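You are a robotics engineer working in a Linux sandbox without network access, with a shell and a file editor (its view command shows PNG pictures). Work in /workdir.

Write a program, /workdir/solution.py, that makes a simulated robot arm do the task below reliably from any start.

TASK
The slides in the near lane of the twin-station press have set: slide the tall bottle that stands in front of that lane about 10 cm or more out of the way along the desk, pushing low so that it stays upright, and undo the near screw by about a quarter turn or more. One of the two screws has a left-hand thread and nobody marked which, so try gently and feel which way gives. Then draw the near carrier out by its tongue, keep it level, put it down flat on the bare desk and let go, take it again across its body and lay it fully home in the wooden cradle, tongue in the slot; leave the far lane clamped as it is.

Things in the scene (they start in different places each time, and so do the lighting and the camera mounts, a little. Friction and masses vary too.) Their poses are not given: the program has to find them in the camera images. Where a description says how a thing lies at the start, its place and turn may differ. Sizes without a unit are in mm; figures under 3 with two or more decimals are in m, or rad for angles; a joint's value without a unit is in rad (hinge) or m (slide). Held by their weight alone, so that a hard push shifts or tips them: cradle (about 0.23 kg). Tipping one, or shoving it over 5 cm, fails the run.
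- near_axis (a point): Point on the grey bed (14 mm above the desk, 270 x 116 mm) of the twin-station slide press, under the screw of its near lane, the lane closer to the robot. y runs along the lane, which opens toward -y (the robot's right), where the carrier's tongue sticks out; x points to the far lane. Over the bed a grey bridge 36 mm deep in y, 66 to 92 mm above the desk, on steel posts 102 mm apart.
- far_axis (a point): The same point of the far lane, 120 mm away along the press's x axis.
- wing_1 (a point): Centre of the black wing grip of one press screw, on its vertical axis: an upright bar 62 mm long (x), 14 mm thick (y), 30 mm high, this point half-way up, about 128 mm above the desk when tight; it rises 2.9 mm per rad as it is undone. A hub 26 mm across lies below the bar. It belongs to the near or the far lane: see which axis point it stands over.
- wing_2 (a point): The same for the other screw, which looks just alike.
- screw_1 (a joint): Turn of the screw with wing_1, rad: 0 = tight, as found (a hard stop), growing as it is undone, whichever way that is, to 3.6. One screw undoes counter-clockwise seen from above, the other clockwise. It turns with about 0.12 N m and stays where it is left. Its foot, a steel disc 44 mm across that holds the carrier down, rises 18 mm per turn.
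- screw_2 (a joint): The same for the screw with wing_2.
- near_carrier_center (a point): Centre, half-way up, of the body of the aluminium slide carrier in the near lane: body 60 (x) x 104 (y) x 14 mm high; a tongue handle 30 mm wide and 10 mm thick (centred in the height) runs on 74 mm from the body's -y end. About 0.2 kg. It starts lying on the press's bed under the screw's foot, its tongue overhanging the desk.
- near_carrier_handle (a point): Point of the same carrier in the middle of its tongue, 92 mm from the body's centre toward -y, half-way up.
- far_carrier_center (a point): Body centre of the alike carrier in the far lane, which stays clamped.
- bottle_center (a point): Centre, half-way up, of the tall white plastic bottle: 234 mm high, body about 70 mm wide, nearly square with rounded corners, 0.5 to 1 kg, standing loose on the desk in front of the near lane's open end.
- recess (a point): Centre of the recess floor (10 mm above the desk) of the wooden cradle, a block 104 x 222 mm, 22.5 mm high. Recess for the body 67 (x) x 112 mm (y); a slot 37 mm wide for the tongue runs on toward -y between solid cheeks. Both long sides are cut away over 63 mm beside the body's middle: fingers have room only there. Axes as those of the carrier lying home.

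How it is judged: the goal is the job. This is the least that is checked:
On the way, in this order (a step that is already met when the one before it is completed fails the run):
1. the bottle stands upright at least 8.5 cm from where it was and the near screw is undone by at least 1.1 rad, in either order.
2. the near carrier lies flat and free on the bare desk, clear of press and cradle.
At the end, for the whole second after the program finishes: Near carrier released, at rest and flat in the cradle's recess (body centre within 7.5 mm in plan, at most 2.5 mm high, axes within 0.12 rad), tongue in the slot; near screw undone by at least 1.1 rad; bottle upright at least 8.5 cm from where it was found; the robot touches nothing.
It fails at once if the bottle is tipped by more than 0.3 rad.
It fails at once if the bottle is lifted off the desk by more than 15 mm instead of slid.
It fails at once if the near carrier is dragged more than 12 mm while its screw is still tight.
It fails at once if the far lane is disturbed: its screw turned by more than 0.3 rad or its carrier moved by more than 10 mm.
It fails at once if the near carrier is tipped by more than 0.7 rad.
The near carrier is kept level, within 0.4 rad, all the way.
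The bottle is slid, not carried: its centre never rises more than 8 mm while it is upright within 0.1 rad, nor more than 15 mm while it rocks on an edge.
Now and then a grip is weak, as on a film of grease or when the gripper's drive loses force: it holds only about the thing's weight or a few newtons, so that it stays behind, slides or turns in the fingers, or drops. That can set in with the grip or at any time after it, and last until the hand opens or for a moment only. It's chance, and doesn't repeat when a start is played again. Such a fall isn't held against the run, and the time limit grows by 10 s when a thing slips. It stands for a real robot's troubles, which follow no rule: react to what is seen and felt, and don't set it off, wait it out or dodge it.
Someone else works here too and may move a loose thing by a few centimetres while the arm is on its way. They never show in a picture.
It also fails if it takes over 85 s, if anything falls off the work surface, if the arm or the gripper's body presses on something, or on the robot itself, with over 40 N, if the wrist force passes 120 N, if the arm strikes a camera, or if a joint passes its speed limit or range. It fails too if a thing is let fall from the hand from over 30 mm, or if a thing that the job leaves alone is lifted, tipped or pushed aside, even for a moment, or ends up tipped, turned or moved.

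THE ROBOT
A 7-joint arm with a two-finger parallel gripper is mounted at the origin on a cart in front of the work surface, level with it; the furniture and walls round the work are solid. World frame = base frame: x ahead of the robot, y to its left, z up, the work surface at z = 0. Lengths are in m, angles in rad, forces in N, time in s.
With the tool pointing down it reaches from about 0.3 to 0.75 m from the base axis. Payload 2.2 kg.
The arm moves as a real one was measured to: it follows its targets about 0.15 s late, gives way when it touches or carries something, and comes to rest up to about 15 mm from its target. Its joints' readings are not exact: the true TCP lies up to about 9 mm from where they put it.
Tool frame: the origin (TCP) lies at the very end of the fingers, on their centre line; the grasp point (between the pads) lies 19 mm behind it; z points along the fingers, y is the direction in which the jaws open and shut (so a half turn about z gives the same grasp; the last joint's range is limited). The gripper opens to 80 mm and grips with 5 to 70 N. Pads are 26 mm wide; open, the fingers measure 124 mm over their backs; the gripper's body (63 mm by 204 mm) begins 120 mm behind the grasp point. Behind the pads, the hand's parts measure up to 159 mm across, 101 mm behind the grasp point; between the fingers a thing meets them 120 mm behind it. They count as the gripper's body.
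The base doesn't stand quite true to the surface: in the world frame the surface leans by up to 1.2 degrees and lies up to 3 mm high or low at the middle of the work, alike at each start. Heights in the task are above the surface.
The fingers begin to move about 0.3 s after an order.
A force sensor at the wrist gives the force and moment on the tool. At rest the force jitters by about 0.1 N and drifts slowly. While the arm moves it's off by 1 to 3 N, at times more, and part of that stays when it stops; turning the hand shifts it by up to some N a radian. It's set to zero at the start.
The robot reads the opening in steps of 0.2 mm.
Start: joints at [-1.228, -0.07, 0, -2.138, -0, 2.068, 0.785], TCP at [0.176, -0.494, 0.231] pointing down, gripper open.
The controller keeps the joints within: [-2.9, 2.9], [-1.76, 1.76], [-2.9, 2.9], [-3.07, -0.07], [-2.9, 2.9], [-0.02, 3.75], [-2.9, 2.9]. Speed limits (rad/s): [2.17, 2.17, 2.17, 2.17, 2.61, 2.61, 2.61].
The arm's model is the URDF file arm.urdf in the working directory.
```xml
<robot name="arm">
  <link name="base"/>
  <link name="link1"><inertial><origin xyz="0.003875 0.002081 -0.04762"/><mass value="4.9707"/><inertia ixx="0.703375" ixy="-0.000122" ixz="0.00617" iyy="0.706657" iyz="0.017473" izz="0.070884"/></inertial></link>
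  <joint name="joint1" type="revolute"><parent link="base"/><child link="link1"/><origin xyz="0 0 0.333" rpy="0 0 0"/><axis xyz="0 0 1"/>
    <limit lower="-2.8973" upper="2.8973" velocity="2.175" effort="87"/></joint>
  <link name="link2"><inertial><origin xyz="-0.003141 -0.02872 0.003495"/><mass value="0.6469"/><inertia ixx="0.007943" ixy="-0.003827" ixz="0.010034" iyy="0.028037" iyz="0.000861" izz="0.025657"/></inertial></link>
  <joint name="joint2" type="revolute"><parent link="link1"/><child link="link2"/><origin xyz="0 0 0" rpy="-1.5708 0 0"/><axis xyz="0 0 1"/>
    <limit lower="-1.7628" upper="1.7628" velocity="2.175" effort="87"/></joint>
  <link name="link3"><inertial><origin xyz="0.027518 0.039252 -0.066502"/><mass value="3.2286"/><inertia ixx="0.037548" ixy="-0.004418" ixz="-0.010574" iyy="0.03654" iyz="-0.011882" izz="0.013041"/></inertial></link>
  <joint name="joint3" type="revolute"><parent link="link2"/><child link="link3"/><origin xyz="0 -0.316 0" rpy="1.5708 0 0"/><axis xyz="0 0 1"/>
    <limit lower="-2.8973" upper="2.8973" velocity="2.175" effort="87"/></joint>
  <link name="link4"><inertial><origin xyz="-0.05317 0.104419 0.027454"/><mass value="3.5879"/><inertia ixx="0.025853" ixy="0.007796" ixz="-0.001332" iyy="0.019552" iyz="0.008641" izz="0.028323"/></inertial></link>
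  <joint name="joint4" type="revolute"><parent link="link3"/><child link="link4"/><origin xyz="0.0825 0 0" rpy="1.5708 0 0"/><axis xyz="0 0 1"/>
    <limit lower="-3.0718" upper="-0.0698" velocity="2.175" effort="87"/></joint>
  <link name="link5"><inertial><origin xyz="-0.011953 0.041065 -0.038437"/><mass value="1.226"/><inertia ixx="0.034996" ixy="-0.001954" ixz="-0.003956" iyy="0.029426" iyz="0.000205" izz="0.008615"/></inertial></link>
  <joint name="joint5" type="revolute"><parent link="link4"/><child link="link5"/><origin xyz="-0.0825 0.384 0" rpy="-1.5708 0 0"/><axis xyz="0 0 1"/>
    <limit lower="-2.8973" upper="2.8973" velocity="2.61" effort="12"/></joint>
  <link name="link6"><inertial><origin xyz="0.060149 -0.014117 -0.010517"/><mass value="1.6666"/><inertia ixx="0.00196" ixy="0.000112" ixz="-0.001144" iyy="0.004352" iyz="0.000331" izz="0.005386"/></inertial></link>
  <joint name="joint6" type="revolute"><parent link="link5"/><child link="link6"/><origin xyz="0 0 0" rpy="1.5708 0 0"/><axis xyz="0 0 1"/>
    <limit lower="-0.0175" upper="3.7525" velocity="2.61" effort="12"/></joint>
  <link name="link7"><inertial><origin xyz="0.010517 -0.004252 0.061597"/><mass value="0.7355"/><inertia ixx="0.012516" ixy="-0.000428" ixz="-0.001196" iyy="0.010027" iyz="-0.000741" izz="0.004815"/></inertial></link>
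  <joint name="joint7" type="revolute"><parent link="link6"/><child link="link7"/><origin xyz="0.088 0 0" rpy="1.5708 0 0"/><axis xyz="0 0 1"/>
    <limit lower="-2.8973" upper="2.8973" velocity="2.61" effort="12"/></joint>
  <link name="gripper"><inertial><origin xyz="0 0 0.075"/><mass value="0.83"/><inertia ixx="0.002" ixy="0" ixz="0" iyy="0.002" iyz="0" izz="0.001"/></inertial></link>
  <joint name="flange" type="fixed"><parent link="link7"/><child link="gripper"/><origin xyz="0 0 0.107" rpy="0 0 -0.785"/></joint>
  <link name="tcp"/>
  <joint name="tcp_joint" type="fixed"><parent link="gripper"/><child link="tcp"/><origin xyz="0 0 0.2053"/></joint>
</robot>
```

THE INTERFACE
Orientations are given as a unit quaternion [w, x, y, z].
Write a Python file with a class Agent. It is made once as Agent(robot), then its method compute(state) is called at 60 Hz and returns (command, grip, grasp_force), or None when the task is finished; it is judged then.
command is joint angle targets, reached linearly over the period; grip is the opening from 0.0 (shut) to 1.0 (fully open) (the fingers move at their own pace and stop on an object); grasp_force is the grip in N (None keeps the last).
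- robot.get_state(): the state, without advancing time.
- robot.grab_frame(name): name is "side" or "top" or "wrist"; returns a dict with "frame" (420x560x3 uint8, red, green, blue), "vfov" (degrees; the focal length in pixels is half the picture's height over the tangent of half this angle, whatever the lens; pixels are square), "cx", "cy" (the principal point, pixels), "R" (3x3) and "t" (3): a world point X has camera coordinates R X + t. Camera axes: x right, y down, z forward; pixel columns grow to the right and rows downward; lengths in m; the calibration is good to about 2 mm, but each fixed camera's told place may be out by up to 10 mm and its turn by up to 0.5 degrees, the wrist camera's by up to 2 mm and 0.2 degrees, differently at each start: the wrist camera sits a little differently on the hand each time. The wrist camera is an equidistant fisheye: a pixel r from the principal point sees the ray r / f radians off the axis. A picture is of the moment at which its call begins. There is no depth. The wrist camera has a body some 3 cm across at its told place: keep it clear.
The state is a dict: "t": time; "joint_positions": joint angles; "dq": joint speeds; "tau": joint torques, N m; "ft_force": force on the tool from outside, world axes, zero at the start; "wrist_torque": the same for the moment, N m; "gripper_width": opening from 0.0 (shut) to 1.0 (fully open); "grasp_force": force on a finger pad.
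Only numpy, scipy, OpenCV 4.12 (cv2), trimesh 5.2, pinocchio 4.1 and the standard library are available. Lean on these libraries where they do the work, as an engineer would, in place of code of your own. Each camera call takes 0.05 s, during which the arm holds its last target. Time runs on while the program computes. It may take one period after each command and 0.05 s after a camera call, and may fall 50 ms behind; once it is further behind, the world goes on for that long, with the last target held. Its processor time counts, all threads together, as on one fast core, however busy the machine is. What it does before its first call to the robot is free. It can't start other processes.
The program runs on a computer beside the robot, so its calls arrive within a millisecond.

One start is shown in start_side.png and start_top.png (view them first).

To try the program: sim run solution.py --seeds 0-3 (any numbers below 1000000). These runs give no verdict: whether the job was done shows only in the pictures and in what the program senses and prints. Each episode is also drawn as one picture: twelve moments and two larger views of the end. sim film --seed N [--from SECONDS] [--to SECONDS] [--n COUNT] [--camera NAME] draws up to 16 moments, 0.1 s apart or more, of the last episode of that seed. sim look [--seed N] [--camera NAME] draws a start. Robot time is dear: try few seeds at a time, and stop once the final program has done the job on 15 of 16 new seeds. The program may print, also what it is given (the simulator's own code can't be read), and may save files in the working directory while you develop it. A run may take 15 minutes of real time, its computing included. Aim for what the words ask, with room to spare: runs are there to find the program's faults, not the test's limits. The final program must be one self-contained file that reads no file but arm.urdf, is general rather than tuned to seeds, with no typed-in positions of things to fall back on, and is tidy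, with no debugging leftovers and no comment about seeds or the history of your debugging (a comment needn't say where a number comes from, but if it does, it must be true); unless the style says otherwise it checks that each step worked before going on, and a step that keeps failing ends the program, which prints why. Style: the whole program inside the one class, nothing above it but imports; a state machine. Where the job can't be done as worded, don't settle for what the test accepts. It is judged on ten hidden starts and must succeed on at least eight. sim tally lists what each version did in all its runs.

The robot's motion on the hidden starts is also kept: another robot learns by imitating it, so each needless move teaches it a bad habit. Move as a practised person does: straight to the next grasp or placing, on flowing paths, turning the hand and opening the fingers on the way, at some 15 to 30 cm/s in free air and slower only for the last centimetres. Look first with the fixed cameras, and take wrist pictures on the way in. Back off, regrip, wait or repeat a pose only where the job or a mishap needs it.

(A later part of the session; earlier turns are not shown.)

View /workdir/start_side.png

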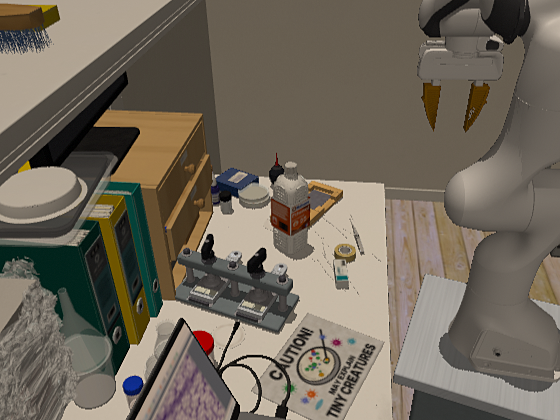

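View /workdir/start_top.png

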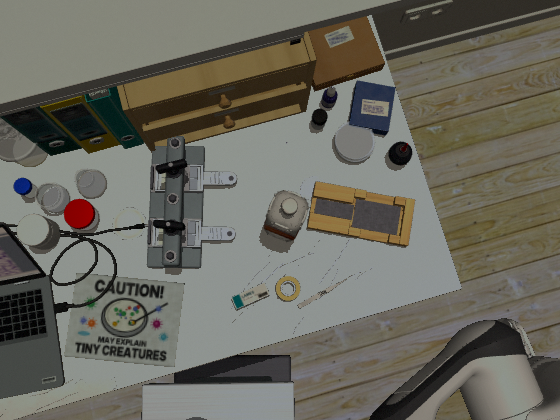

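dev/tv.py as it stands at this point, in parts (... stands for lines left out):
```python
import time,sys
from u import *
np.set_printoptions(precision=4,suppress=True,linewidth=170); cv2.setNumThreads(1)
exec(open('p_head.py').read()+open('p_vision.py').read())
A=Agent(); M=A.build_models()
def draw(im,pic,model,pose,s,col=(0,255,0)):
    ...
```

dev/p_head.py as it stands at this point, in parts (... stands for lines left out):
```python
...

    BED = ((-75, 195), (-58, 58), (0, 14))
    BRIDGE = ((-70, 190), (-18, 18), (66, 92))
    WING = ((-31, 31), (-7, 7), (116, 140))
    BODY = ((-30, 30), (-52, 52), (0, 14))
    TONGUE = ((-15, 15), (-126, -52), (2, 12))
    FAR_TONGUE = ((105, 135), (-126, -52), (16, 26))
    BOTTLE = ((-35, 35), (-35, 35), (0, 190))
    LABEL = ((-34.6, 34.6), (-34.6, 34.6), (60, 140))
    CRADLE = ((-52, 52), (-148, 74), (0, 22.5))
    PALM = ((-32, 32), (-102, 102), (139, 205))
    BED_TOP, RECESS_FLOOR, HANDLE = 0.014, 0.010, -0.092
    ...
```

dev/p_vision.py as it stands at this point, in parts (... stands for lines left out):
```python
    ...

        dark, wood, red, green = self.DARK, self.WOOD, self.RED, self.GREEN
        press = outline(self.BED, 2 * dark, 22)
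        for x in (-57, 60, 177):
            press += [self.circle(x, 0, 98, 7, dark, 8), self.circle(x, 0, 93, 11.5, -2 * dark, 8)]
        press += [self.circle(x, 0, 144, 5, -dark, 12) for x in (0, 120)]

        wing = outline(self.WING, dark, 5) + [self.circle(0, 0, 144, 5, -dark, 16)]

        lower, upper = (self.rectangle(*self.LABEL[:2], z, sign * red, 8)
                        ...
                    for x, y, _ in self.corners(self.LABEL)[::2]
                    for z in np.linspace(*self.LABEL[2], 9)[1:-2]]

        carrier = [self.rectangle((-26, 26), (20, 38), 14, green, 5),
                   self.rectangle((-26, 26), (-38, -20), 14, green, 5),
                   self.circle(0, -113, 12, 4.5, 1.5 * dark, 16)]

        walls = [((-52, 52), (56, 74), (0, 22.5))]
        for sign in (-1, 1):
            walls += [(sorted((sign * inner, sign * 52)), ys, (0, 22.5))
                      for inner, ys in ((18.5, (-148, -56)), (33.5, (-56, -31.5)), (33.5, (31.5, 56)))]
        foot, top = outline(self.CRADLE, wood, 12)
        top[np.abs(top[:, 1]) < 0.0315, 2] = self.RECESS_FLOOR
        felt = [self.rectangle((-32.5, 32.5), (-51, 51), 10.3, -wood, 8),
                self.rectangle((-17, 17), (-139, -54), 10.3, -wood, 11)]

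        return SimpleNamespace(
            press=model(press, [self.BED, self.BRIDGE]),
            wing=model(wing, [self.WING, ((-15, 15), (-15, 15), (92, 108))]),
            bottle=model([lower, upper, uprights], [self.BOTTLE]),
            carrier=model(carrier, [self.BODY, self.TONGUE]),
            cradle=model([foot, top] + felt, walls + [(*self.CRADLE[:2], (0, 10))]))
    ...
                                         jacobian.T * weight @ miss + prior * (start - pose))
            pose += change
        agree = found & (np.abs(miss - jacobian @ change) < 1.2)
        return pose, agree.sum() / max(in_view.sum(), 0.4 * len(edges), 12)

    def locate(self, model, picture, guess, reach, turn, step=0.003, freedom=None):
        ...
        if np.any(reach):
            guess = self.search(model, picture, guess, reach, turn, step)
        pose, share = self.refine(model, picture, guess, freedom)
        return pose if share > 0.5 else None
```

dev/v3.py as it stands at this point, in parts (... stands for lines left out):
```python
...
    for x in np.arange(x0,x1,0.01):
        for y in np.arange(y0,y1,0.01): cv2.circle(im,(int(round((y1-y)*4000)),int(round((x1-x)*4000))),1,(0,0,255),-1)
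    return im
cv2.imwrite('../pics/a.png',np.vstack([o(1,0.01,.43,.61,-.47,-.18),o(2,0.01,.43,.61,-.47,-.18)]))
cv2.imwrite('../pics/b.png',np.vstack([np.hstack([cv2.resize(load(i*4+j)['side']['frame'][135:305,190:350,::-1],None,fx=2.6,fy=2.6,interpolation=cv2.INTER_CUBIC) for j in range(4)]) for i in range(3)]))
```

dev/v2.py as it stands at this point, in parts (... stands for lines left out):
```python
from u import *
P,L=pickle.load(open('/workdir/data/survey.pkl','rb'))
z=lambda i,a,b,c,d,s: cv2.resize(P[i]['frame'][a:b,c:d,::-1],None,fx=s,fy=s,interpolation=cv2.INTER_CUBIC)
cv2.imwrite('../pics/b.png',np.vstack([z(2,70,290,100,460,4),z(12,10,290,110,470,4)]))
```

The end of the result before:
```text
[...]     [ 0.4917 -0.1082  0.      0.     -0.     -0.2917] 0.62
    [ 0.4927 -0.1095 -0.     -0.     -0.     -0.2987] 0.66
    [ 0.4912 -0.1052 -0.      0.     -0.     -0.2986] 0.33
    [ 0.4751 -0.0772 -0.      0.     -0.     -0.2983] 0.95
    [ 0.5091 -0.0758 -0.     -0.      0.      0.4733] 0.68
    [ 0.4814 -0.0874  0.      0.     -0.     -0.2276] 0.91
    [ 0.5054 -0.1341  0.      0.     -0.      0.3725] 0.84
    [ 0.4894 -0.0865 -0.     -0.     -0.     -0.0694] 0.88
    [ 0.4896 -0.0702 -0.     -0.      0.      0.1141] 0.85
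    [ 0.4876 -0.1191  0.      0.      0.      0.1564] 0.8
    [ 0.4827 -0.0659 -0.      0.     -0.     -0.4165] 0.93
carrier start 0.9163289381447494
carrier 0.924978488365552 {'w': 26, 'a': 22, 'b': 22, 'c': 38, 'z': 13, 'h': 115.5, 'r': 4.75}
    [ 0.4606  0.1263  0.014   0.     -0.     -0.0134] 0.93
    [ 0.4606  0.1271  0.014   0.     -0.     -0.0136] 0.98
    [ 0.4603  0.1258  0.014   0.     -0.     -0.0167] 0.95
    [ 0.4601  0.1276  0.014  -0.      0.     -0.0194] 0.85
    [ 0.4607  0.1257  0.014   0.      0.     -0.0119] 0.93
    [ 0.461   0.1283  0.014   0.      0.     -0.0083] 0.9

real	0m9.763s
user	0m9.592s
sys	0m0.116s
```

```bash
cd /workdir/dev; python - <<'E'
h=open('p_head.py').read(); s=open('p_vision.py').read()
def rep(t,*pairs):
    for a,b in pairs:
        assert a in t,a; t=t.replace(a,b)
    return t
h=rep(h,("(-34.6, 34.6), (-34.6, 34.6), (60, 140)","(-33.2, 33.2), (-33.2, 33.2), (62, 142)"),("(116, 140)","(113, 149)"),("(-148, 74)","(-145, 77)"))
h+='''    PERIOD = 1 / 60
    OPENING = 0.08
    FAST, NEAR, TOUCH, TURN_RATE = 0.27, 0.09, 0.025, 1.9
    PUSH_HEIGHT, PUSH_REACH = 0.026, 0.047
    TIP_HEIGHT, BODY_GRIP = 0.003, -0.009
    SCREW_TURN, SCREW_ENOUGH, SCREW_RISE = 1.7, 1.45, 0.0029
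    WRIST_MIDDLE, WRIST_RANGE = 0.785, 2.78
    ATTEMPTS = 4

    # The arm's own servo, approximately: joint and flange stiffness and damping, dry friction,
    # the weight that it does not make up for, and its delay in periods.
    JOINT_K, FLANGE_K = np.diag([40, 30, 50, 25, 35, 25, 10.0]), np.repeat([750, 15.0], 3)
    JOINT_D, FLANGE_D = np.diag([4, 6, 5, 5, 3, 2, 1.0]), np.repeat([37, 2.0], 3)
    FRICTION = np.array([0.7, 0.9, 0.6, 0.8, 0.7, 0.8, 0.42])
    SAG, DELAY = 3.0, 6
    SMOOTHING = (15, 9)

'''
s=rep(s,("(-57, 60, 177)","(-57.5, 60, 177.5)"),("98, 7,","99, 7.5,"),("93, 11.5,","93, 12,"),
("outline(self.WING, dark, 5)","outline(bar, dark, 5)"),("        wing = outline","        bar = ((-28.3, 28.3), (-6, 6), (113, 142))  # its rounded edges make it look smaller\n        wing = outline"),("[self.WING, ((-15","[bar, ((-15"),
("(20, 38), 14","(22, 38), 13"),("(-38, -20), 14","(-38, -22), 13"),("-113, 12, 4.5","-115.5, 12, 4.7"),
("(56, 74)","(56, 77)"),("(-148, -56)","(-145, -56)"),("(-32.5, 32.5), (-51, 51)","(-32.3, 32.3), (-50.5, 50.5)"),("(-17, 17), (-139, -54)","(-16.8, 16.8), (-136.5, -53.5)"),
("max(in_view.sum(), 0.4 * len(edges), 12)","max(in_view.sum(), 20)"),("model([lower, upper, uprights], [self.BOTTLE])","model([lower, upper, uprights], [(*self.LABEL[:2], self.BOTTLE[2])])"),("share > 0.5","share > 0.45"))
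open('p_head.py','w').write(h); open('p_vision.py','w').write(s)
E
cat > p_main.py <<'E'
    def __init__(self, robot):
        cv2.setNumThreads(1)
        self.robot = robot
        self.arm = pin.buildModelFromUrdf("arm.urdf")
        self.arm_data = self.arm.createData()
        self.tcp_frame, self.flange_frame = (self.arm.getFrameId(n) for n in ("tcp", "gripper"))
        self.models = self.build_models()

        self.press = self.wing = self.bottle = self.cradle = self.carrier = None
        self.press_seen_by = {}
        self.obstacle_gap = None
        self.bottle_origins = []
        self.pushed = self.rested = False
        self.tight_yaw, self.undo_way, self.undone = None, 0, 0.0
        self.in_hand = None

        self.opening, self.grip_force, self.payload = self.OPENING, 30.0, 0.0
        self.lead = None
        self.route = deque()
        self.turn_rate = self.TURN_RATE
        self.soft = self.shooting = False
        self.friction_sign, self.trim = np.zeros(7), np.zeros(7)

        self.states = {
            "survey": self.survey, "push_bottle": self.push_bottle, "grip_wing": self.grip_wing,
            "undo_screw": self.undo_screw, "check_lane": self.check_lane,
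            "grip_tongue": self.grip_tongue, "draw_out": self.draw_out, "grip_body": self.grip_body,
            "lay_in_cradle": self.lay_in_cradle, "find_carrier": self.find_carrier}
        self.failures = Counter()
        self.state_name, self.running = "survey", self.survey()

    # ------------------------------------------------------------------ state machine

    def compute(self, state):
        self.sense(state)
        while self.state_name not in ("done", "failed"):
            try:
                next(self.running)
                return self.servo(), self.opening / self.OPENING, self.grip_force
            except StopIteration as end:
                self.state_name = end.value
                if end.value in self.states:
                    self.running = self.states[end.value]()
        return None

    def retry(self, reason, next_state=None):
        """Note that the present state failed; name the state that tries again, or give up."""
        self.failures[self.state_name] += 1
        if self.failures[self.state_name] >= self.ATTEMPTS:
            print(f"{self.time:.1f} s: giving up, {self.state_name} keeps failing: {reason}")
            return "failed"
        print(f"{self.time:.1f} s: {self.state_name}: {reason}; trying again")
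        return next_state or self.state_name

    def survey(self):
        """Find everything with the fixed cameras, anywhere within the arm's reach."""
        models = self.models
        self.press_seen_by = {}
        top = yield from self.shoot("top")
        side = yield from self.shoot("side")
        middle, reach = np.array([0.525, 0, 0, 0, 0, 0]), (0.225, 0.5)
        self.press = self.locate(models.press, top, middle, reach, 0.4, 0.004)
        self.cradle = self.locate(models.cradle, top, middle, reach, np.pi, 0.009)
        if self.press is None or self.cradle is None:
            return self.retry("the top camera does not show both press and cradle")
        self.wing = self.locate(models.wing, top, self.press, 0.003, np.pi / 2)
        self.bottle = self.locate(models.bottle, side, self.shifted(self.press, y=-0.25), 0.15,
                                  np.pi / 2, 0.005)
        if self.wing is None or self.bottle is None:
            return self.retry("the near wing or the bottle is not to be seen")
        self.carrier = self.shifted(self.press, z=self.BED_TOP)
        from_side = self.locate(models.press, side, self.press, 0.05, 0.03, 0.004)
        self.press_seen_by = {"top": self.press, "side": self.press if from_side is None else from_side}
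        self.bottle[:3] += self.press[:3] - self.press_seen_by["side"][:3]
        self.bottle_origins = [self.bottle[:2]]
        self.map_obstacles(top)
        return "push_bottle"

    def push_bottle(self):
        """Slide the bottle aside with both fingertips, low down, the palm leaning back from it."""
        self.opening = self.OPENING
        departure = [self.rise_to(0.19)] if self.hand[2] < 0.17 else []
        heading, distance = self.choose_push()
        sightings = []

        def plan():
            back = -self.PUSH_REACH
            return departure + [
                (self.pushing_pose(heading, back - 0.085, 0.14), self.FAST),
                (self.pushing_pose(heading, back - 0.035, self.PUSH_HEIGHT + 0.022), 0.18),
                (self.pushing_pose(heading, back - 0.012, self.PUSH_HEIGHT), 0.08),
                (self.pushing_pose(heading, back + 0.008, self.PUSH_HEIGHT), 0.045),
                (self.pushing_pose(heading, back + distance, self.PUSH_HEIGHT), 0.1)]

        def look(picture):
            nonlocal heading, distance
            sightings.append(self.update("bottle", picture, 0.06, 0.5, 0.004))
            self.hide_box(picture, self.bottle, self.BOTTLE)
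            self.update("cradle", picture, 0.05, 0.2, 0.005)
            heading, distance = self.choose_push()
            return len(sightings) < 2 or any(sightings)

        def blocked():
            if len(self.route) <= 4 and self.hand[2] < 0.135:
                self.opening = 0.03
            return self.jolt()[2] > 10 or np.linalg.norm(self.wrench[:2]) > 25

        cues = [lambda z=z: len(self.route) <= 4 and self.hand[2] < z for z in (0.135, 0.095)]
        arrived = yield from self.follow(plan, blocked, look, cues)
        if not self.pushed:
            self.bottle_origins[1:] = [self.bottle[:2]]
        way = np.array([np.cos(heading), np.sin(heading)])
        travel = max((self.hand[:2] - self.bottle[:2]) @ way + self.PUSH_REACH, 0)
        self.pushed |= travel > 0
        self.bottle = self.bottle + np.r_[travel * way, np.zeros(4)]
        seen = self.update("bottle", (yield from self.shoot("side")), 0.08, np.pi / 2, 0.005)
        if seen and self.bottle_is_aside():
            return "check_lane" if self.undone > self.SCREW_ENOUGH else "grip_wing"
        yield from self.follow(lambda: [self.leave_bottle()])
        return self.retry("the bottle is not out of the way" if arrived else "the push was cut short")

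    def grip_wing(self):
        self.opening = 0.05
        departure = [self.rise_to(0.19)]
        if self.hand[2] < 0.1:
            over = self.shifted(self.press, x=0.015, y=-0.075, z=0.18)
            over[5] = 0.2 * self.hand[5] + 0.8 * self.wing_grip()[5]
            departure = [self.leave_bottle(), (over, self.FAST)]

        def plan():
            grip = self.wing_grip()
            return departure + [(self.shifted(grip, z=0.058), 0.22), (grip, self.NEAR)]

        def look(picture):
            self.update("press", picture, 0.03, 0.04)
            self.wing = np.r_[self.shifted(self.press, z=self.SCREW_RISE * self.undone)[:5], self.wing[5]]
            self.update("wing", picture, 0.006, 0.25, 0.002, self.IN_PLAN)
            return True

        cues = self.within(plan, 0.09, 0.055)
        arrived = yield from self.follow(plan, self.bumped, look, cues, close=30)
        if arrived and (yield from self.gripped(0.014)):
            if self.tight_yaw is None:
                self.tight_yaw = self.wing[5]
            return "undo_screw"
        yield from self.release(0.05)
        return self.retry("no firm grip on the wing")

    def undo_screw(self):
        """Twist gently; carry on if the screw gives, and go the other way if it does not."""
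        start, width, free_torque = self.hand.copy(), self.width, self.free_wrench[5]
        room = self.wrist_room(start)
        for way in [self.undo_way] if self.undo_way else [1, -1]:
            def stopped(way=way):
                limit = 0.33 if way * (self.hand[5] - start[5]) < 0.15 else 0.8
                return -way * (self.wrench[5] - free_torque) > limit or abs(self.width - width) > 0.003

            angle = min(self.SCREW_TURN - self.undone, room[way])
            tried = start + [0, 0, 0, 0, 0, way * 0.16]
            end = start + [0, 0, self.SCREW_RISE * angle, 0, 0, way * angle]
            if (yield from self.follow(lambda: [(tried, self.NEAR)], stopped, turn_rate=0.22, stop=False)):
                yield from self.follow(lambda: [(end, self.NEAR)], stopped, turn_rate=1.4)
            if way * (self.hand[5] - start[5]) > 0.25:
                break
        yield from self.release(0.052, 0.03)
        self.wing[2] += self.hand[2] - start[2]
        self.wing[5] += self.hand[5] - start[5]
        self.update("wing", (yield from self.shoot("wrist")), 0.006, np.pi / 2, 0.002, self.IN_PLAN)
        self.undone = (way * (self.wing[5] - self.tight_yaw) + 0.5) % np.pi - 0.5
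        if self.undone > 0.2:
            self.undo_way = way
        if self.undone < self.SCREW_ENOUGH:
            return self.retry(f"the screw is undone by only {self.undone:.2f} rad", "grip_wing")
        return "check_lane"

    def check_lane(self):
        """See whether the loose things are still where they were left."""
        top = yield from self.shoot("top")
        self.update("cradle", top, 0.07, 0.4, 0.006)
        self.update("bottle", top, 0.06, 0.3, 0.003)
        if not self.bottle_is_aside():
            return self.retry("the bottle is in the way", "push_bottle")
        return "grip_tongue"

    def grip_tongue(self):
        self.opening = 0.052
        departure = []
        if self.to_local(self.press, self.hand[:3])[1] > -0.05:
            over = self.shifted(self.press, y=-0.06, z=0.165)
            over[5] = (self.hand[5] + self.carrier_grip(self.HANDLE)[5]) / 2
            departure = [self.rise_to(0.172), (over, self.FAST)]
        if (yield from self.grip_carrier(self.HANDLE, 0.030, departure, 0.06, (0.075, 0.045))):
            return "draw_out"
        return self.retry("no firm grip on the tongue", "find_carrier")

    def draw_out(self):
        """Draw the carrier out along the lane, level, and lower it until it meets the desk."""
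        spot = self.choose_spot()
        first_hold, width = self.in_hand, self.width
        along = self.to_local(self.press, self.carrier[:3])[1]
        past_posts = self.shifted(self.carrier, y=min(-0.06 - along, 0), z=0.0015)
        level = past_posts[2] - spot[2]

        def plan():
            return [(self.hand_for(pose), speed) for pose, speed in (
                (past_posts, 0.1), (self.shifted(spot, z=max(level, 0.006)), 0.11),
                (self.shifted(spot, z=0.005), 0.05), (self.shifted(spot, z=-0.01), self.TOUCH))]

        def look(picture):
            self.hide_press(picture)
            return (self.see_in_hand(picture)
                    and np.linalg.norm(self.in_hand.translation - first_hold.translation) < 0.012)

        def stopped():
            return self.lost(width) or self.bumped(14) or (len(self.route) < 2 and self.landed())

        self.payload = 2.0
        yield from self.follow(plan, stopped, look, self.within(plan, 0.1, 0.05))
        self.carrier = self.held_carrier()
        down = not self.lost(width) and np.linalg.norm(self.carrier[:3] - spot[:3]) < 0.008
        if not down:
            return self.retry("the carrier did not come along to the desk", "find_carrier")
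        yield from self.release(self.OPENING)
        self.carrier[2:5] = spot[2:5]
        return "grip_body"

    def grip_body(self):
        self.opening = self.OPENING
        departure = [self.rise_to(0.035)] if self.hand[2] < 0.03 else []
        if (yield from self.grip_carrier(self.BODY_GRIP, 0.060, departure, 0.04, (0.07, 0.038))):
            self.rested = True
            return "lay_in_cradle"
        return self.retry("no firm grip on the carrier's body", "find_carrier")

    def lay_in_cradle(self):
        """Carry the carrier low, turning it on the way, and lower it until it meets the floor."""
        start, width = self.held_carrier(), self.width
        lifted = np.r_[start[:2], max(start[2] + 0.02, self.cradle[2] + 0.04), 0, 0, start[5]]
        swing = self.choose_swing(self.hand_for(lifted), self.hand_for(self.shifted(self.cradle, z=0.045)))
        cues, sightings = [], []

        def plan():
            return [(self.hand_for(lifted), 0.13)] + [(pose, 0.24) for pose in swing] + [
                (self.hand_for(self.shifted(self.cradle, z=z)), speed) for z, speed in (
                    (0.045, 0.22), (0.016, 0.04), (self.RECESS_FLOOR - 0.01, self.TOUCH))]

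        def look(picture):
            if not self.see_in_hand(picture):
                return False
            self.hide_box(picture, self.held_carrier(), self.BODY, self.TONGUE)
            self.hide_box(picture, self.bottle, self.BOTTLE)
            sightings.append(self.update("cradle", picture, 0.06, 0.35, 0.005))
            return len(sightings) < len(cues) or any(sightings[-2:])

        def stopped():
            if abs(self.width - width) < 0.002:
                self.carrier = self.held_carrier()
            return self.lost(width) or self.bumped(10) or (len(self.route) < 3 and self.landed())

        self.payload = 2.0
        cues += [lambda: self.held_carrier()[2] > start[2] + 0.012] + self.within(plan, 0.13, 0.065, 0.042)
        yield from self.follow(plan, stopped, look, cues)
        if self.lost(width) or not self.is_home(self.held_carrier()):
            return self.retry("the carrier did not come down in the recess", "find_carrier")
        return "find_carrier"

    def find_carrier(self):
        """Let go, draw the hand up, see where the carrier lies and decide what is left to do."""
        yield from self.release(self.OPENING)
        height = 0.08 + 0.04 * self.failures["find_carrier"]
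        yield from self.follow(lambda: [self.rise_to(height)])
        picture = yield from self.shoot("wrist")
        self.hide_press(picture)
        guess = np.r_[self.carrier[:2], self.press[2] + 0.01, 0, 0, self.carrier[5]]
        found = self.locate(self.models.carrier, picture, guess, 0.13, 1.2, freedom=self.LOOSE)
        if found is None:
            return self.retry("the carrier is not to be seen")
        self.carrier = found
        self.hide_box(picture, found, self.BODY, self.TONGUE)
        self.update("cradle", picture, 0.05, 0.3, 0.005)
        if self.rested and self.is_home(found):
            print(f"{self.time:.1f} s: the carrier lies home in the cradle")
            return "done"
        return "grip_body" if self.rested or self.is_clear(found) else "grip_tongue"

    # ------------------------------------------------------------------ shared steps and checks

    def grip_carrier(self, along, width, departure, hover, look_from):
        """Come down over the carrier and close across it; true if the grip is good."""
        sightings = []

        def plan():
            grip = self.carrier_grip(along)
            return departure + [(self.shifted(grip, z=hover), 0.2), (grip, 0.075)]

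        def look(picture):
            self.hide_press(picture)
            before = self.carrier_grip(along)
            sightings.append(self.update("carrier", picture, 0.05, 0.4, freedom=self.IN_PLAN))
            if len(sightings) < len(look_from):
                return True
            placed = along == self.HANDLE or self.rested or self.is_clear(self.carrier)
            steady = np.linalg.norm((self.carrier_grip(along) - before)[:2]) < 0.015
            return any(sightings) and placed and steady

        arrived = yield from self.follow(plan, lambda: self.bumped(7), look,
                                         self.within(plan, *look_from), close=60)
        if not arrived and np.linalg.norm((self.hand - self.carrier_grip(along))[:3]) < 0.007:
            touched = self.shifted(self.hand, z=0.0015)
            arrived = yield from self.follow(lambda: [(touched, self.NEAR)], close=60)
        if not (arrived and (yield from self.gripped(width))):
            return False
        self.in_hand = self.se3(self.hand).inverse() * self.se3(self.carrier)
        self.soft = False
        return True

    def gripped(self, width):
        """Wait for the closing fingers to stop; true if they press on something of that width."""
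        widths, deadline = deque(maxlen=6), self.time + 1.3
        while self.time < deadline:
            widths.append(self.width)
            if len(widths) == 6 and np.ptp(widths) < 0.0005 and self.pad_force > 0.6 * self.grip_force:
                break
            yield
        self.halt()
        return abs(self.width - width) < 0.004 and self.pad_force > 0.6 * self.grip_force

    def release(self, opening, slack=0.007):
        """Open the fingers and wait until they stand clear of what they held."""
        wanted, deadline = min(self.width + slack, opening - 0.002), self.time + 1.5
        self.opening, self.soft, self.payload = opening, True, 0.0
        while self.width < wanted and self.time < deadline:
            yield
        self.halt()
        self.soft = False

    def shoot(self, camera):
        """Take a picture. A fixed camera's is shifted so that it agrees on where the press is."""
        self.shooting = True
        yield
        self.shooting = False
        shot = dict(self.robot.grab_frame(camera))
        if camera in self.press_seen_by:
            shot["t"] = shot["t"] - np.dot(shot["R"], (self.press - self.press_seen_by[camera])[:3])
        picture = self.develop(shot, camera == "wrist")
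        if camera == "wrist":
            self.hide_fingers(picture, self.hand, self.width)
        return picture

    def update(self, thing, picture, reach, turn, step=0.003, freedom=None):
        """Correct a thing's pose from a picture; true if it was seen."""
        pose = self.locate(getattr(self.models, thing), picture, getattr(self, thing),
                           reach, turn, step, freedom)
        if pose is not None:
            setattr(self, thing, pose)
        return pose is not None

    def see_in_hand(self, picture):
        """Correct how the carrier sits between the fingers; false if it is no longer there."""
        expected = self.held_carrier()
        pose = self.locate(self.models.carrier, picture, expected, 0.02, 0.03)
        if pose is not None:
            self.in_hand = self.se3(self.hand).inverse() * self.se3(pose)
        return pose is not None

    def hide_press(self, picture):
        if np.linalg.norm(self.hand[:2] - self.press[:2]) < 0.3:
            self.hide_box(picture, self.press, self.BRIDGE)
            self.hide_box(picture, self.wing, self.WING)

    def jolt(self):
        """The change of force in the last half second, which leaves out the sensor's drift."""
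        return self.wrench[:3] - np.mean(list(self.wrenches)[:15], 0)[:3]

    def bumped(self, limit=9):
        return np.linalg.norm(self.jolt()) > limit

    def landed(self):
        return self.jolt()[2] > 4.5

    def lost(self, width):
        return abs(self.width - width) > 0.005

    def bottle_is_aside(self):
        moved = min(np.linalg.norm(self.bottle[:2] - origin) for origin in self.bottle_origins)
        return moved > 0.1 and self.to_local(self.press, self.bottle[:3])[0] > 0.125

    def is_clear(self, carrier):
        return min(self.carrier_gaps(carrier[:2], carrier[5])[:2])[0] > 0.005

    def is_home(self, carrier):
        error = self.se3(self.shifted(self.cradle, z=self.RECESS_FLOOR)).inverse() * self.se3(carrier)
        return (np.linalg.norm(error.translation[:2]) < 0.007 and error.translation[2] < 0.0045
                and np.linalg.norm(pin.log3(error.rotation)) < 0.08)

    # ------------------------------------------------------------------ choosing poses

    def reachable(self, pose):
        """The same hand pose with its yaw in the turn that the last joint covers."""
        middle = np.arctan2(pose[1], pose[0]) + self.WRIST_MIDDLE
        return np.r_[pose[:5], middle + self.wrap(pose[5] - middle)]

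    def wrist_room(self, pose):
        """How far the hand can turn from a pose, counter-clockwise (1) and clockwise (-1)."""
        turned = pose[5] - np.arctan2(pose[1], pose[0]) - self.WRIST_MIDDLE
        return {way: self.WRIST_RANGE - way * turned for way in (1, -1)}

    def rise_to(self, height):
        return np.r_[self.lead[:2], max(self.press[2] + height, self.lead[2]), self.lead[3:]], 0.16

    def leave_bottle(self):
        away = self.lead[:2] - self.bottle[:2]
        return self.lead + np.r_[0.04 * away / np.linalg.norm(away), 0.035, 0, 0, 0], 0.2

    def pushing_pose(self, heading, along, height):
        """The hand on the line of the push, leaning as far as the elbow's range allows there."""
        xy = self.bottle[:2] + along * np.array([np.cos(heading), np.sin(heading)])
        bearing = np.arctan2(xy[1], xy[0])
        lean = np.clip((np.linalg.norm(xy) - 0.32) / 0.33, 0, 0.3)
        return np.r_[xy, self.press[2] + height, lean * np.sin(bearing), -lean * np.cos(bearing),
                     np.pi + min(heading, bearing + 0.38)]

    def wing_grip(self):
        """Of the two grips across the wing, the one that leaves the wrist more room to undo it."""
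        centre = self.to_world(self.wing, [0, 0, 0.12])
        grips = [self.reachable(np.r_[centre, 0, 0, self.wing[5] + turn]) for turn in (0, np.pi)]
        ways = [self.undo_way] if self.undo_way else [1, -1]
        return max(grips, key=lambda grip: -0.01 * abs(grip[5] - self.hand[5]) + min(
            self.SCREW_TURN - self.undone, *(self.wrist_room(grip)[way] for way in ways)))

    def carrier_grip(self, along):
        """The grip across the carrier, fingertips just above its underside, camera over its body."""
        return self.reachable(self.shifted(self.carrier, y=along, z=self.TIP_HEIGHT, turn=np.pi / 2))

    def held_carrier(self):
        return self.from_se3(self.se3(self.hand) * self.in_hand, self.hand[5])

    def hand_for(self, carrier):
        return self.reachable(self.from_se3(self.se3(carrier) * self.in_hand.inverse(), 0))

    def map_obstacles(self, top):
        """Map the distance to whatever differs from the desk in colour, the job's things apart."""
        self.hide_box(top, self.press, np.add(self.BED, ((-5, 5), (-5, 5), (0, 135))))
        self.hide_box(top, self.cradle, np.add(self.CRADLE, (-5, 5)))
        self.hide_box(top, self.bottle, np.add(self.BOTTLE, (-15, 15)))
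        centre, half, step = self.bottle[:2].copy(), 90, 0.004
        view = self.plan_view(top, centre, 0.0, (half, half), step)
        view -= np.nanmedian(view[half - 30:half + 30, half - 30:half + 30], axis=(0, 1))
        taken = ((np.ptp(view, axis=2) > 0.42) | (view.mean(2) < -0.95)).astype(np.uint8)
        gap = step * cv2.distanceTransform(1 - cv2.medianBlur(taken, 3), cv2.DIST_L2, 5)

        def obstacle_gap(points):
            cells = np.clip(np.round((points - centre) / step).astype(int) + half, 0, 2 * half)
            return gap[cells[..., 0], cells[..., 1]]

        self.obstacle_gap = obstacle_gap

    @staticmethod
    def shortfall(gap, wanted):
        return np.square(np.maximum(wanted - gap, 0) / 0.01)

    def choose_push(self):
        """Heading and length of a push that frees the lane for the palm and meets nothing."""
        heading, length = (a.ravel() for a in np.meshgrid(
            self.press[5] + np.arange(-0.5, 0.51, 0.025), np.arange(0.05, 0.22, 0.005)))
        move = length[:, None] * np.c_[np.cos(heading), np.sin(heading)]
        track = self.bottle[:2] + np.linspace(0.15, 1, 7)[:, None, None] * move
        end = track[-1]
        beside_lane = (end - self.press[:2]) @ self.rotation(self.press)[:2, 0]
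        cost = (self.shortfall(self.plan_gap(track, self.cradle, self.CRADLE), 0.058).mean(0) * 3
                + self.shortfall(self.plan_gap(track, self.press, self.FAR_TONGUE).min(0), 0.068) * 3
                + self.shortfall(self.obstacle_gap(end), 0.082)
                + self.shortfall(beside_lane, 0.168)
                + sum(self.shortfall(np.linalg.norm(end - origin, axis=1), 0.122) * 4
                      for origin in self.bottle_origins + ([] if self.pushed else [self.bottle[:2]]))
                + 2 * np.square(heading - np.arctan2(self.bottle[1], self.bottle[0])) + 3 * length)
        return heading[cost.argmin()], length[cost.argmin()]

    def carrier_gaps(self, xy, yaw):
        """Room between carriers at these places and the press, the cradle and anything else."""
        rim = np.concatenate([self.rim(box, xy, yaw) for box in (self.BODY, self.TONGUE)], 1)
        return (self.plan_gap(rim, self.press, self.BED).min(1),
                self.plan_gap(rim, self.cradle, self.CRADLE).min(1), self.obstacle_gap(rim).min(1))

    def palm_gap(self, xy, yaw):
        return self.plan_gap(self.rim(self.PALM, xy, yaw), self.bottle, self.BOTTLE).min(1)

    def choose_spot(self):
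        """The nearest place on the bare desk before the lane with room round carrier and hand."""
        x, y, turn = (a.ravel() for a in np.meshgrid(
            np.arange(-0.03, 0.031, 0.01), np.arange(-0.15, -0.119, 0.005), np.arange(-0.6, 0.31, 0.1)))
        places, yaw = self.to_world(self.press, np.c_[x, y, 0 * x]), self.press[5] + turn
        press, cradle, others = self.carrier_gaps(places[:, :2], yaw)
        handle = places[:, :2] + self.HANDLE * np.c_[-np.sin(yaw), np.cos(yaw)]
        k = np.argmin(self.shortfall(press, 0.025) * 2 + self.shortfall(cradle, 0.02) * 2
                      + self.shortfall(others, 0.025) + self.shortfall(self.obstacle_gap(handle), 0.06)
                      + self.shortfall(self.palm_gap(handle, yaw + np.pi / 2), 0.025) * 2
                      + np.square(x / 0.05) + np.square(turn) - y)
        return np.r_[places[k, :2], self.press[2], self.press[3:5], yaw[k]]

    def choose_swing(self, start, end):
        """Hand poses between two, bowed toward the robot just enough to keep off the bottle."""
        share = np.linspace(0, 1, 12)[1:-1, None]
        line = start + share * (end - start)
        inward = -np.r_[line[4, :2], np.zeros(4)] / np.linalg.norm(line[4, :2])
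        for bow in np.arange(0, 0.071, 0.01):
            path = line + bow * np.sin(np.pi * share ** 0.7) * inward
            if self.palm_gap(path[:, :2], path[:, 5]).min() > 0.03:
                break
        return list(path)

    # ------------------------------------------------------------------ motion
    # A lead point runs along the route's straight legs. Two moving averages round its corners
    # and speed steps into the reference that the arm follows.

    def within(self, plan, *distances):
        """Cues that come true as the hand gets this near to the end of the planned route."""
        return [lambda d=d: np.linalg.norm((self.hand - plan()[-1][0])[:3]) < d for d in distances]

    def follow(self, plan, guard=None, look=None, cues=(), close=None, turn_rate=None, stop=True):
        """Move through the (pose, speed) legs that plan() gives; true if the end was reached.

        At each cue a wrist picture goes to look(), and the route is planned afresh. The arm halts
        if guard() is true or look() is false. With close, the fingers are told to shut with that
        force so that they start as the hand arrives. Without stop, the next move flows on.
        """
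        legs, cues = plan(), deque(cues)
        self.route, self.idle, self.turn_rate = deque(legs), 0, turn_rate or self.TURN_RATE
        while self.route or (stop and self.idle < sum(self.SMOOTHING) + 2):
            if guard and guard():
                self.halt()
                return False
            if close and self.idle > 8:
                self.opening, self.grip_force = 0.0, close
            if cues and cues[0]():
                cues.popleft()
                if not look((yield from self.shoot("wrist"))):
                    yield from self.brake()
                    return False
                fresh, k = plan(), len(legs) - max(len(self.route), 1)
                self.lead = self.lead + fresh[k][0] - legs[k][0]
                legs, self.route, self.idle = fresh, deque(fresh[k:]), 0
            yield
        if close:
            self.soft, self.free_wrench = True, self.wrench
        return True

    def brake(self):
        """Come smoothly to rest as soon as may be."""
        self.route.clear()
        self.lead = self.averages[1][-1].copy()
        self.averages[0].extend([self.lead] * self.SMOOTHING[0])
        for _ in range(self.SMOOTHING[1] + self.DELAY):
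            yield

    def halt(self):
        """Drop the route and stay where the arm is, without pressing on."""
        self.route.clear()
        self.lead, self.idle = self.hand.copy(), 0
        self.averages = [deque([self.lead] * n, n) for n in self.SMOOTHING]
        self.references = deque([self.joints.copy()] * 12, 12)
        self.friction_sign, self.trim = np.zeros(7), np.zeros(7)

    def sense(self, state):
        self.time, self.joints = state["t"], np.array(state["joint_positions"])
        self.width, self.pad_force = state["gripper_width"] * self.OPENING, state["grasp_force"]
        yaw = self.joints[0] + self.joints[2] + self.WRIST_MIDDLE - self.joints[6]
        self.hand = self.from_se3(self.hand_placement(self.joints), yaw)
        wrench = np.r_[state["ft_force"], state["wrist_torque"]]
        if self.lead is None:
            self.wrenches, self.clock = deque([wrench] * 36, 36), 0
            self.halt()
        self.wrenches.append(wrench)
        self.wrench = np.mean(list(self.wrenches)[-3:], 0)

    def hand_placement(self, joints):
        pin.framesForwardKinematics(self.arm, self.arm_data, joints)
        tcp = self.arm_data.oMf[self.tcp_frame]
        return pin.SE3(tcp.rotation * [1, -1, -1], tcp.translation)

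    def jacobian(self, joints, frame):
        return pin.computeFrameJacobian(self.arm, self.arm_data, joints, frame, pin.LOCAL_WORLD_ALIGNED)

    def advance(self):
        """Move the reference on by one period."""
        left = self.PERIOD
        self.idle = 0 if self.route else self.idle + 1
        while self.route and left > 0:
            goal, speed = self.route[0]
            gap = goal - self.lead
            swing = np.arctan2(goal[1], goal[0]) - np.arctan2(self.lead[1], self.lead[0])
            needed = max(np.linalg.norm(gap[:3]) / speed, np.linalg.norm(gap[3:5]) / 0.7,
                         abs(gap[5] - swing) / self.turn_rate, 1e-9)
            self.lead = self.lead + gap * min(left / needed, 1)
            if needed <= left:
                self.route.popleft()
            left -= needed
        pose = self.lead
        for average in self.averages:
            average.append(pose)
            pose = np.mean(average, 0)

        joints, rotation = self.references[-1], self.rotation(pose)
        for _ in range(2):
            now, J = self.hand_placement(joints), self.jacobian(joints, self.tcp_frame)
            error = np.r_[pose[:3] - now.translation, pin.log3(rotation @ now.rotation.T)]
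            elbow_up = -np.eye(7)[2] * joints[2] * min(20 * np.linalg.norm(error[:3]), 0.1)
            joints = joints + elbow_up + J.T @ np.linalg.solve(J @ J.T + 1e-5 * np.eye(6), error - J @ elbow_up)
        self.references.append(joints)

    def servo(self):
        """The joint target that makes the soft, sticky arm follow the reference."""
        now = round(self.time / self.PERIOD)
        due = now + 1 + self.shooting  # run ahead of the pause that a picture causes
        for _ in range(min(due - self.clock, 3)):
            self.advance()
        self.clock = due
        before, last, joints = list(self.references)[-3:]
        speed, acceleration = (joints - last) / self.PERIOD, (joints - 2 * last + before) / self.PERIOD ** 2
        error = np.zeros(7) if self.soft else self.references[-1 - self.DELAY - self.shooting] - self.joints

        J = self.jacobian(joints, self.flange_frame)
        stiffness = self.JOINT_K + J.T * self.FLANGE_K @ J
        damping = self.JOINT_D + J.T * self.FLANGE_D @ J
        self.friction_sign = np.clip(self.friction_sign + self.PERIOD * (1000 * speed + 200 * error), -1, 1)
        self.trim = np.clip(self.trim + 2.5 * self.PERIOD * stiffness @ error, -2, 2)
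        inertia = pin.rnea(self.arm, self.arm_data, joints, speed, acceleration).copy()
        inertia -= pin.computeGeneralizedGravity(self.arm, self.arm_data, joints)
        torque = (inertia + damping @ speed + self.FRICTION * self.friction_sign + self.trim
                  + (self.SAG + self.payload) * J[2])
        target = joints + np.linalg.solve(stiffness, torque) + 0.4 * error
        return np.clip(target, self.arm.lowerPositionLimit + 0.02, self.arm.upperPositionLimit - 0.02)

E
cat p_head.py p_main.py p_vision.py > ../solution.py; rm p_*.py
sed -i "s|^exec(open.*|exec(open('/workdir/solution.py').read()); import os; os.chdir('/workdir')|; s|^A=Agent(); M=.*|A=Agent(None); M=A.models; os.chdir('dev')|" tv.py
cat > logger.py <<'E'


import pickle, time, os
Base = Agent
class Agent(Base):
    def __init__(s, robot):
        super().__init__(robot); s.L=[]; s.shots=[]; s.fits=[]; s.ev=[]; s.prev=None; s.tag=None
    def develop(s, shot, fisheye):
        if s.tag is None: s.tag='%08d'%(abs(hash(tuple(np.round(shot['t'],6))))%10**8)
        s.shots.append(dict(shot,fisheye=fisheye,time=s.time,hand=s.hand.copy(),width=s.width,st=s.state_name)); p=super().develop(shot,fisheye); p.k=len(s.shots)-1; return p
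    def locate(s, model, picture, guess, *a, **k):
        r=super().locate(model,picture,guess,*a,**k)
        name=[n for n,m in vars(s.models).items() if m is model][0]
        s.fits.append((picture.k,name,guess.copy(),(s.last[0] if r is None else r).copy(),s.last[1],r is not None,np.packbits(np.isnan(picture.log[...,0])))); return r
    def refine(s,*a,**k):
        s.last=super().refine(*a,**k); return s.last
    def hook(s,out): return out
    def compute(s, st):
        t0=time.process_time(); out=super().compute(st); dt=time.process_time()-t0
        if s.state_name!=s.prev: s.prev=s.state_name; s.ev.append('%s@%.1f'%(s.prev,s.time))
        if out is not None:
            out=s.hook(out)
            ref=s.from_se3(s.hand_placement(s.references[-1-s.DELAY]),s.hand[5])
            s.L.append(dict(st,hand=s.hand,ref=ref,cmd=out[0],grip=out[1],name=s.state_name,cpu=dt))
        if out is None or (s.time>70):
            pickle.dump((s.L,s.shots,s.fits),open('/workdir/data/r%s.pkl'%s.tag,'wb'))
            print('TAG',s.tag,' '.join(s.ev))
            e=s.from_se3(s.se3(s.cradle).inverse()*s.se3(s.carrier),0)
            print('undone %.2f way %d'%(s.undone,s.undo_way),'bottle',[round(float(np.linalg.norm(s.bottle[:2]-o)),3) for o in s.bottle_origins],s.bottle[:2].round(3),'lane',s.to_local(s.press,s.bottle[:3])[:2].round(3),'home',(e*1000).round(1))
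            return None
        return out
E
cat > go.sh <<'E'
#!/bin/bash
cd /workdir; cat solution.py dev/logger.py $2 > dev/run.py; sim run dev/run.py --seeds $1 | tee dev/last.txt | grep -v "^  printed"
awk '/^seed [0-9]+:/{s=$2; sub(":","",s)} /TAG/{print "mv data/r"$2".pkl data/run"s".pkl"}' dev/last.txt | sh
E
cat > an.py <<'E'
from tv import *
L,S,F=pickle.load(open(f'/workdir/data/run{sys.argv[1]}.pkl','rb'))
t0,t1=(float(sys.argv[2]),float(sys.argv[3])) if len(sys.argv)>2 else (0,99)
L=[l for l in L if t0<=l['t']<=t1]; g=lambda k: np.array([l[k] for l in L]); t=g('t'); h=g('hand'); e=(h-g('ref'))*1000
plot([('xyz',h[:,:3]),('speed',np.linalg.norm(np.gradient(h[:,:3],t,axis=0),axis=1)),('epos',e[:,:3]),('erot',e[:,3:]),('dq',g('dq')),('F',g('ft_force')),('Mz',g('wrist_torque')[:,2]),('Mxy',g('wrist_torque')[:,:2]),('w/pad',np.c_[g('grip')*80,g('gripper_width')*80,g('grasp_force')])],'../pics/a.png',t)
print('q range',g('joint_positions').min(0),g('joint_positions').max(0)); print('gaps',[(round(a,2),round(b,3),round(c,3)) for a,b,c in zip(t.tolist(),np.diff(t).tolist(),g('cpu').tolist()) if b>0.07])
ims={}
for k,n,g0,p,q,ok,mask in F:
    s=S[k]
    if not t0<=s['time']<=t1: continue
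    print(k,'%.1f'%s['time'],s['st'],n,p,'q %.2f'%q,'' if ok else 'REJECT','d',((p-g0)*1000).round(1))
    im=ims.setdefault(k,big(s,1)); draw(im,A.develop(s,s['fisheye']),getattr(M,n),p,1,(0,255,0) if ok else (0,0,255)); cv2.putText(im,'%d %.1f %s'%(k,s['time'],s['st']),(5,15),0,.5,(0,255,255))
if ims: sheet(ims.values(),4 if len(ims)>9 else 3,'../pics/b.png')
E
chmod +x go.sh; ./go.sh 0; OMP_NUM_THREADS=1 python an.py 0
```

```text
seed 0: ran (38.72 s, 0.28 s of it while the program computed)
  peaks (forces smoothed over 0.04 s; joint_speed as a share of its limit): {'wrist_N': 7.58, 'joint_speed': 1.01}
    15.3 s: grip_tongue: no firm grip on the tongue; trying again
    17.8 s: grip_body: no firm grip on the carrier's body; trying again
    20.0 s: grip_body: no firm grip on the carrier's body; trying again
    24.1 s: grip_tongue: no firm grip on the tongue; trying again
    28.6 s: grip_tongue: no firm grip on the tongue; trying again
    32.9 s: grip_body: no firm grip on the carrier's body; trying again
    37.3 s: giving up, grip_body keeps failing: no firm grip on the carrier's body
    TAG 88604920 survey@0.0 push_bottle@0.1 grip_wing@5.2 undo_screw@8.3 check_lane@11.2 grip_tongue@11.3 find_carrier@15.3 grip_body@16.5 find_carrier@17.8 grip_body@18.4 find_carrier@20.0 grip_tongue@20.7 find_carrier@24.1 grip_tongue@25.4 find_carrier@28.6 grip_body@29.8 find_carrier@32.9 grip_body@34.1 failed@37.3
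    undone 1.70 way 1 bottle [0.126, 0.127] [ 0.617 -0.125] lane [ 0.162 -0.249] home [ 1.2200e+02 -4.0560e+02  6.9000e+00  4.2000e+00  2.0000e-01 -1.8236e+03]
seed 0 drawn, picture: /workdir/pics/film_14_0.png
1 run
q range [-1.228  -0.6006 -0.4619 -2.9394 -0.2034  2.0679 -2.4128] [ 0.3875  0.4009  0.2436 -2.0326  0.1016  3.1681  2.7901]
gaps [(0.08, 0.267, 0.26)]
0 0.0 survey press [ 0.4591  0.1302 -0.      0.      0.     -0.0266] q 0.92  d [-65.9 130.2  -0.    0.    0.  -26.6]
0 0.0 survey cradle [ 0.5082 -0.3548 -0.      0.      0.      2.9137] q 1.00  d [ -16.8 -354.8   -0.     0.     0.  2913.7]
0 0.0 survey wing [ 0.4595  0.1299 -0.      0.      0.      1.4335] q 0.97  d [   0.4   -0.3    0.    -0.    -0.  1460.1]
1 0.1 survey bottle [ 0.4754 -0.0768 -0.      0.      0.     -0.3027] q 0.98  d [  22.9   42.9   -0.    -0.     0.  -276.1]
1 0.1 survey press [ 0.4405  0.1523 -0.      0.      0.     -0.0248] q 0.53  d [-18.6  22.1  -0.   -0.    0.    1.7]
2 2.3 push_bottle bottle [ 0.4935 -0.1066  0.0011  0.0001 -0.0002 -0.3133] q 0.97  d [ -0.5  -7.7   1.1   0.1  -0.2 -10.6]
2 2.3 push_bottle cradle [ 0.5236 -0.3668 -0.0016 -0.0008  0.0002  2.9342] q 0.85  d [ 15.4 -12.   -1.6  -0.8   0.2  20.5]
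3 2.6 push_bottle bottle [ 0.4918 -0.1048  0.0029  0.     -0.0003 -0.3063] q 0.97  d [-1.6  1.8  1.8 -0.1 -0.1  7. ]
3 2.6 push_bottle cradle [ 0.5186 -0.363   0.0048 -0.002   0.0008  2.9565] q 0.85  d [-4.9  3.8  6.4 -1.2  0.6 22.3]
4 5.2 push_bottle bottle [ 0.6167 -0.1102  0.0029  0.     -0.0003 -0.1684] q 0.55  d [ -2.9  17.4  -0.   -0.    0.  137.9]
5 6.6 grip_wing press [ 0.4601  0.1259 -0.0017  0.0017 -0.0024 -0.0172] q 0.75  d [ 1.  -4.3 -1.7  1.7 -2.4  9.4]
5 6.6 grip_wing wing [ 0.4602  0.1264 -0.0017  0.0017 -0.0024  1.4429] q 0.97  d [ 0.1  0.5  0.  -0.  -0.   9.4]
6 7.0 grip_wing press [ 0.4602  0.1272 -0.0018  0.0041 -0.0036 -0.0198] q 0.67  d [ 0.1  1.3 -0.1  2.4 -1.1 -2.7]
6 7.0 grip_wing wing [ 0.4601  0.1273 -0.0018  0.0041 -0.0036  1.4536] q 0.97  d [-0.1  0.1  0.  -0.  -0.  10.7]
7 11.2 undo_screw wing [ 0.4609  0.1297  0.0029  0.0041 -0.0036  3.1521] q 0.94  d [ 0.8  2.4  0.  -0.  -0.  -4.8]
8 11.3 check_lane cradle [ 0.5082 -0.3568  0.0048 -0.002   0.0008  2.9132] q 1.00  d [-10.4   6.3  -0.    0.    0.  -43.3]
8 11.3 check_lane bottle [ 0.617  -0.1247  0.0029  0.     -0.0003 -0.209 ] q 0.81  d [  0.3 -14.5  -0.    0.   -0.  -40.6]
9 12.6 grip_tongue carrier [ 0.5049  0.1177  0.014   0.      0.     -0.4161] q 0.80  d [  45.8  -12.5    0.    -0.     0.  -389.5]
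10 12.9 grip_tongue carrier [ 0.5407  0.0923  0.014   0.      0.     -0.8054] q 0.70  d [  35.9  -25.4    0.    -0.     0.  -389.3]
11 16.5 find_carrier carrier [ 0.5777 -0.037   0.0199 -0.0022  0.0278 -1.9903] q 0.80  d [   37.   -129.3    11.6    -2.2    27.8 -1184.9]
11 16.5 find_carrier cradle [ 0.5096 -0.3626  0.0048 -0.002   0.0008  2.929 ] q 0.50  d [ 1.3 -5.8  0.  -0.  -0.  15.8]
12 17.1 grip_body carrier [ 0.5525 -0.0781  0.0199 -0.0022  0.0278 -2.3969] q 0.80  d [ -25.2  -41.2   -0.    -0.    -0.  -406.6]
13 17.4 grip_body carrier [ 0.5111 -0.1064  0.0199 -0.0022  0.0278 -2.8141] q 0.80  d [ -41.3  -28.3   -0.    -0.    -0.  -417.3]
14 18.4 find_carrier carrier [ 0.3787 -0.0646  0.0089 -0.0033 -0.0014 -4.0126] q 0.80  d [ -132.4    41.8     0.7    -3.3    -1.4 -1198.5]
14 18.4 find_carrier cradle [ 0.5089 -0.3605  0.0037 -0.0075  0.0007  2.9189] q 0.98  d [ -0.7   2.1  -1.1  -5.5  -0.1 -10.1]
15 19.3 grip_body carrier [ 0.3619 -0.0218  0.0089 -0.0033 -0.0014 -4.4151] q 0.80  d [ -16.9   42.8    0.     0.    -0.  -402.5]
16 19.7 grip_body carrier [ 0.3239  0.012   0.0089 -0.0033 -0.0014 -4.2334] q 0.50  d [-38.   33.8  -0.   -0.    0.  181.7]
17 20.7 find_carrier carrier [ 0.3833  0.0855  0.0176 -0.0054 -0.0166 -5.4498] q 0.80  d [   59.4    73.5     9.4    -5.4   -16.6 -1216.4]
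17 20.7 find_carrier cradle [ 0.4589 -0.3205  0.0037 -0.0075  0.0007  3.2189] q 0.00 REJECT d [-50.  40.   0.   0.   0. 300.]
18 21.9 grip_tongue carrier [ 0.4196  0.1126  0.0176 -0.0054 -0.0166 -5.8309] q 0.80  d [  36.3   27.     0.    -0.    -0.  -381. ]
19 22.9 grip_tongue carrier [ 0.4619  0.1248  0.0176 -0.0054 -0.0166 -6.2054] q 0.80  d [  42.4   12.2    0.    -0.    -0.  -374.5]
20 25.4 find_carrier carrier [ 0.5788  0.0593  0.0206 -0.02    0.0193 -7.4297] q 0.75  d [  116.8   -65.5    12.4   -20.     19.3 -1224.3]
20 25.4 find_carrier cradle [ 0.4789 -0.3155  0.0037 -0.0075  0.0007  2.7389] q 0.00 REJECT d [ -30.   45.    0.    0.    0. -180.]
21 25.4 grip_tongue carrier [ 0.589   0.0147  0.0206 -0.02    0.0193 -7.8262] q 0.80  d [  10.3  -44.6    0.    -0.     0.  -396.5]
22 26.5 grip_tongue carrier [ 0.5911 -0.0029  0.0206 -0.02    0.0193 -7.9518] q 0.80  d [   2.1  -17.6   -0.     0.     0.  -125.6]
23 29.8 find_carrier carrier [ 0.6037 -0.1012  0.0196  0.021   0.0063 -9.1604] q 0.80  d [   12.6   -98.3    11.4    21.      6.3 -1208.5]
23 29.8 find_carrier cradle [ 0.5086 -0.3623  0.0025 -0.0077  0.0006  2.9162] q 0.86  d [-0.2 -1.7 -1.2 -0.3 -0.1 -2.7]
24 30.6 grip_body carrier [ 0.5719 -0.1099  0.0196  0.021   0.0063 -9.4484] q 0.65  d [ -31.8   -8.7   -0.    -0.    -0.  -288. ]
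25 30.9 grip_body carrier [ 0.5931 -0.0677  0.0196  0.021   0.0063 -9.0925] q 0.40 REJECT d [ 21.3  42.2   0.    0.    0.  355.9]
26 34.1 find_carrier carrier [  0.466   -0.0242   0.0059  -0.0118   0.0013 -10.639 ] q 0.80  d [ -105.9    85.7    -2.4   -11.8     1.3 -1190.6]
26 34.1 find_carrier cradle [ 0.5095 -0.3594  0.0022 -0.0076  0.0006  2.9164] q 1.00  d [ 0.9  2.9 -0.4  0.1 -0.   0.2]
27 36.0 grip_body carrier [  0.461    0.0144   0.0059  -0.0118   0.0013 -11.0552] q 0.80  d [  -5.1   38.6    0.    -0.    -0.  -416.2]
28 37.0 grip_body carrier [  0.4812   0.0632   0.0059  -0.0118   0.0013 -11.4736] q 0.80  d [  20.2   48.8    0.    -0.    -0.  -418.4]
```

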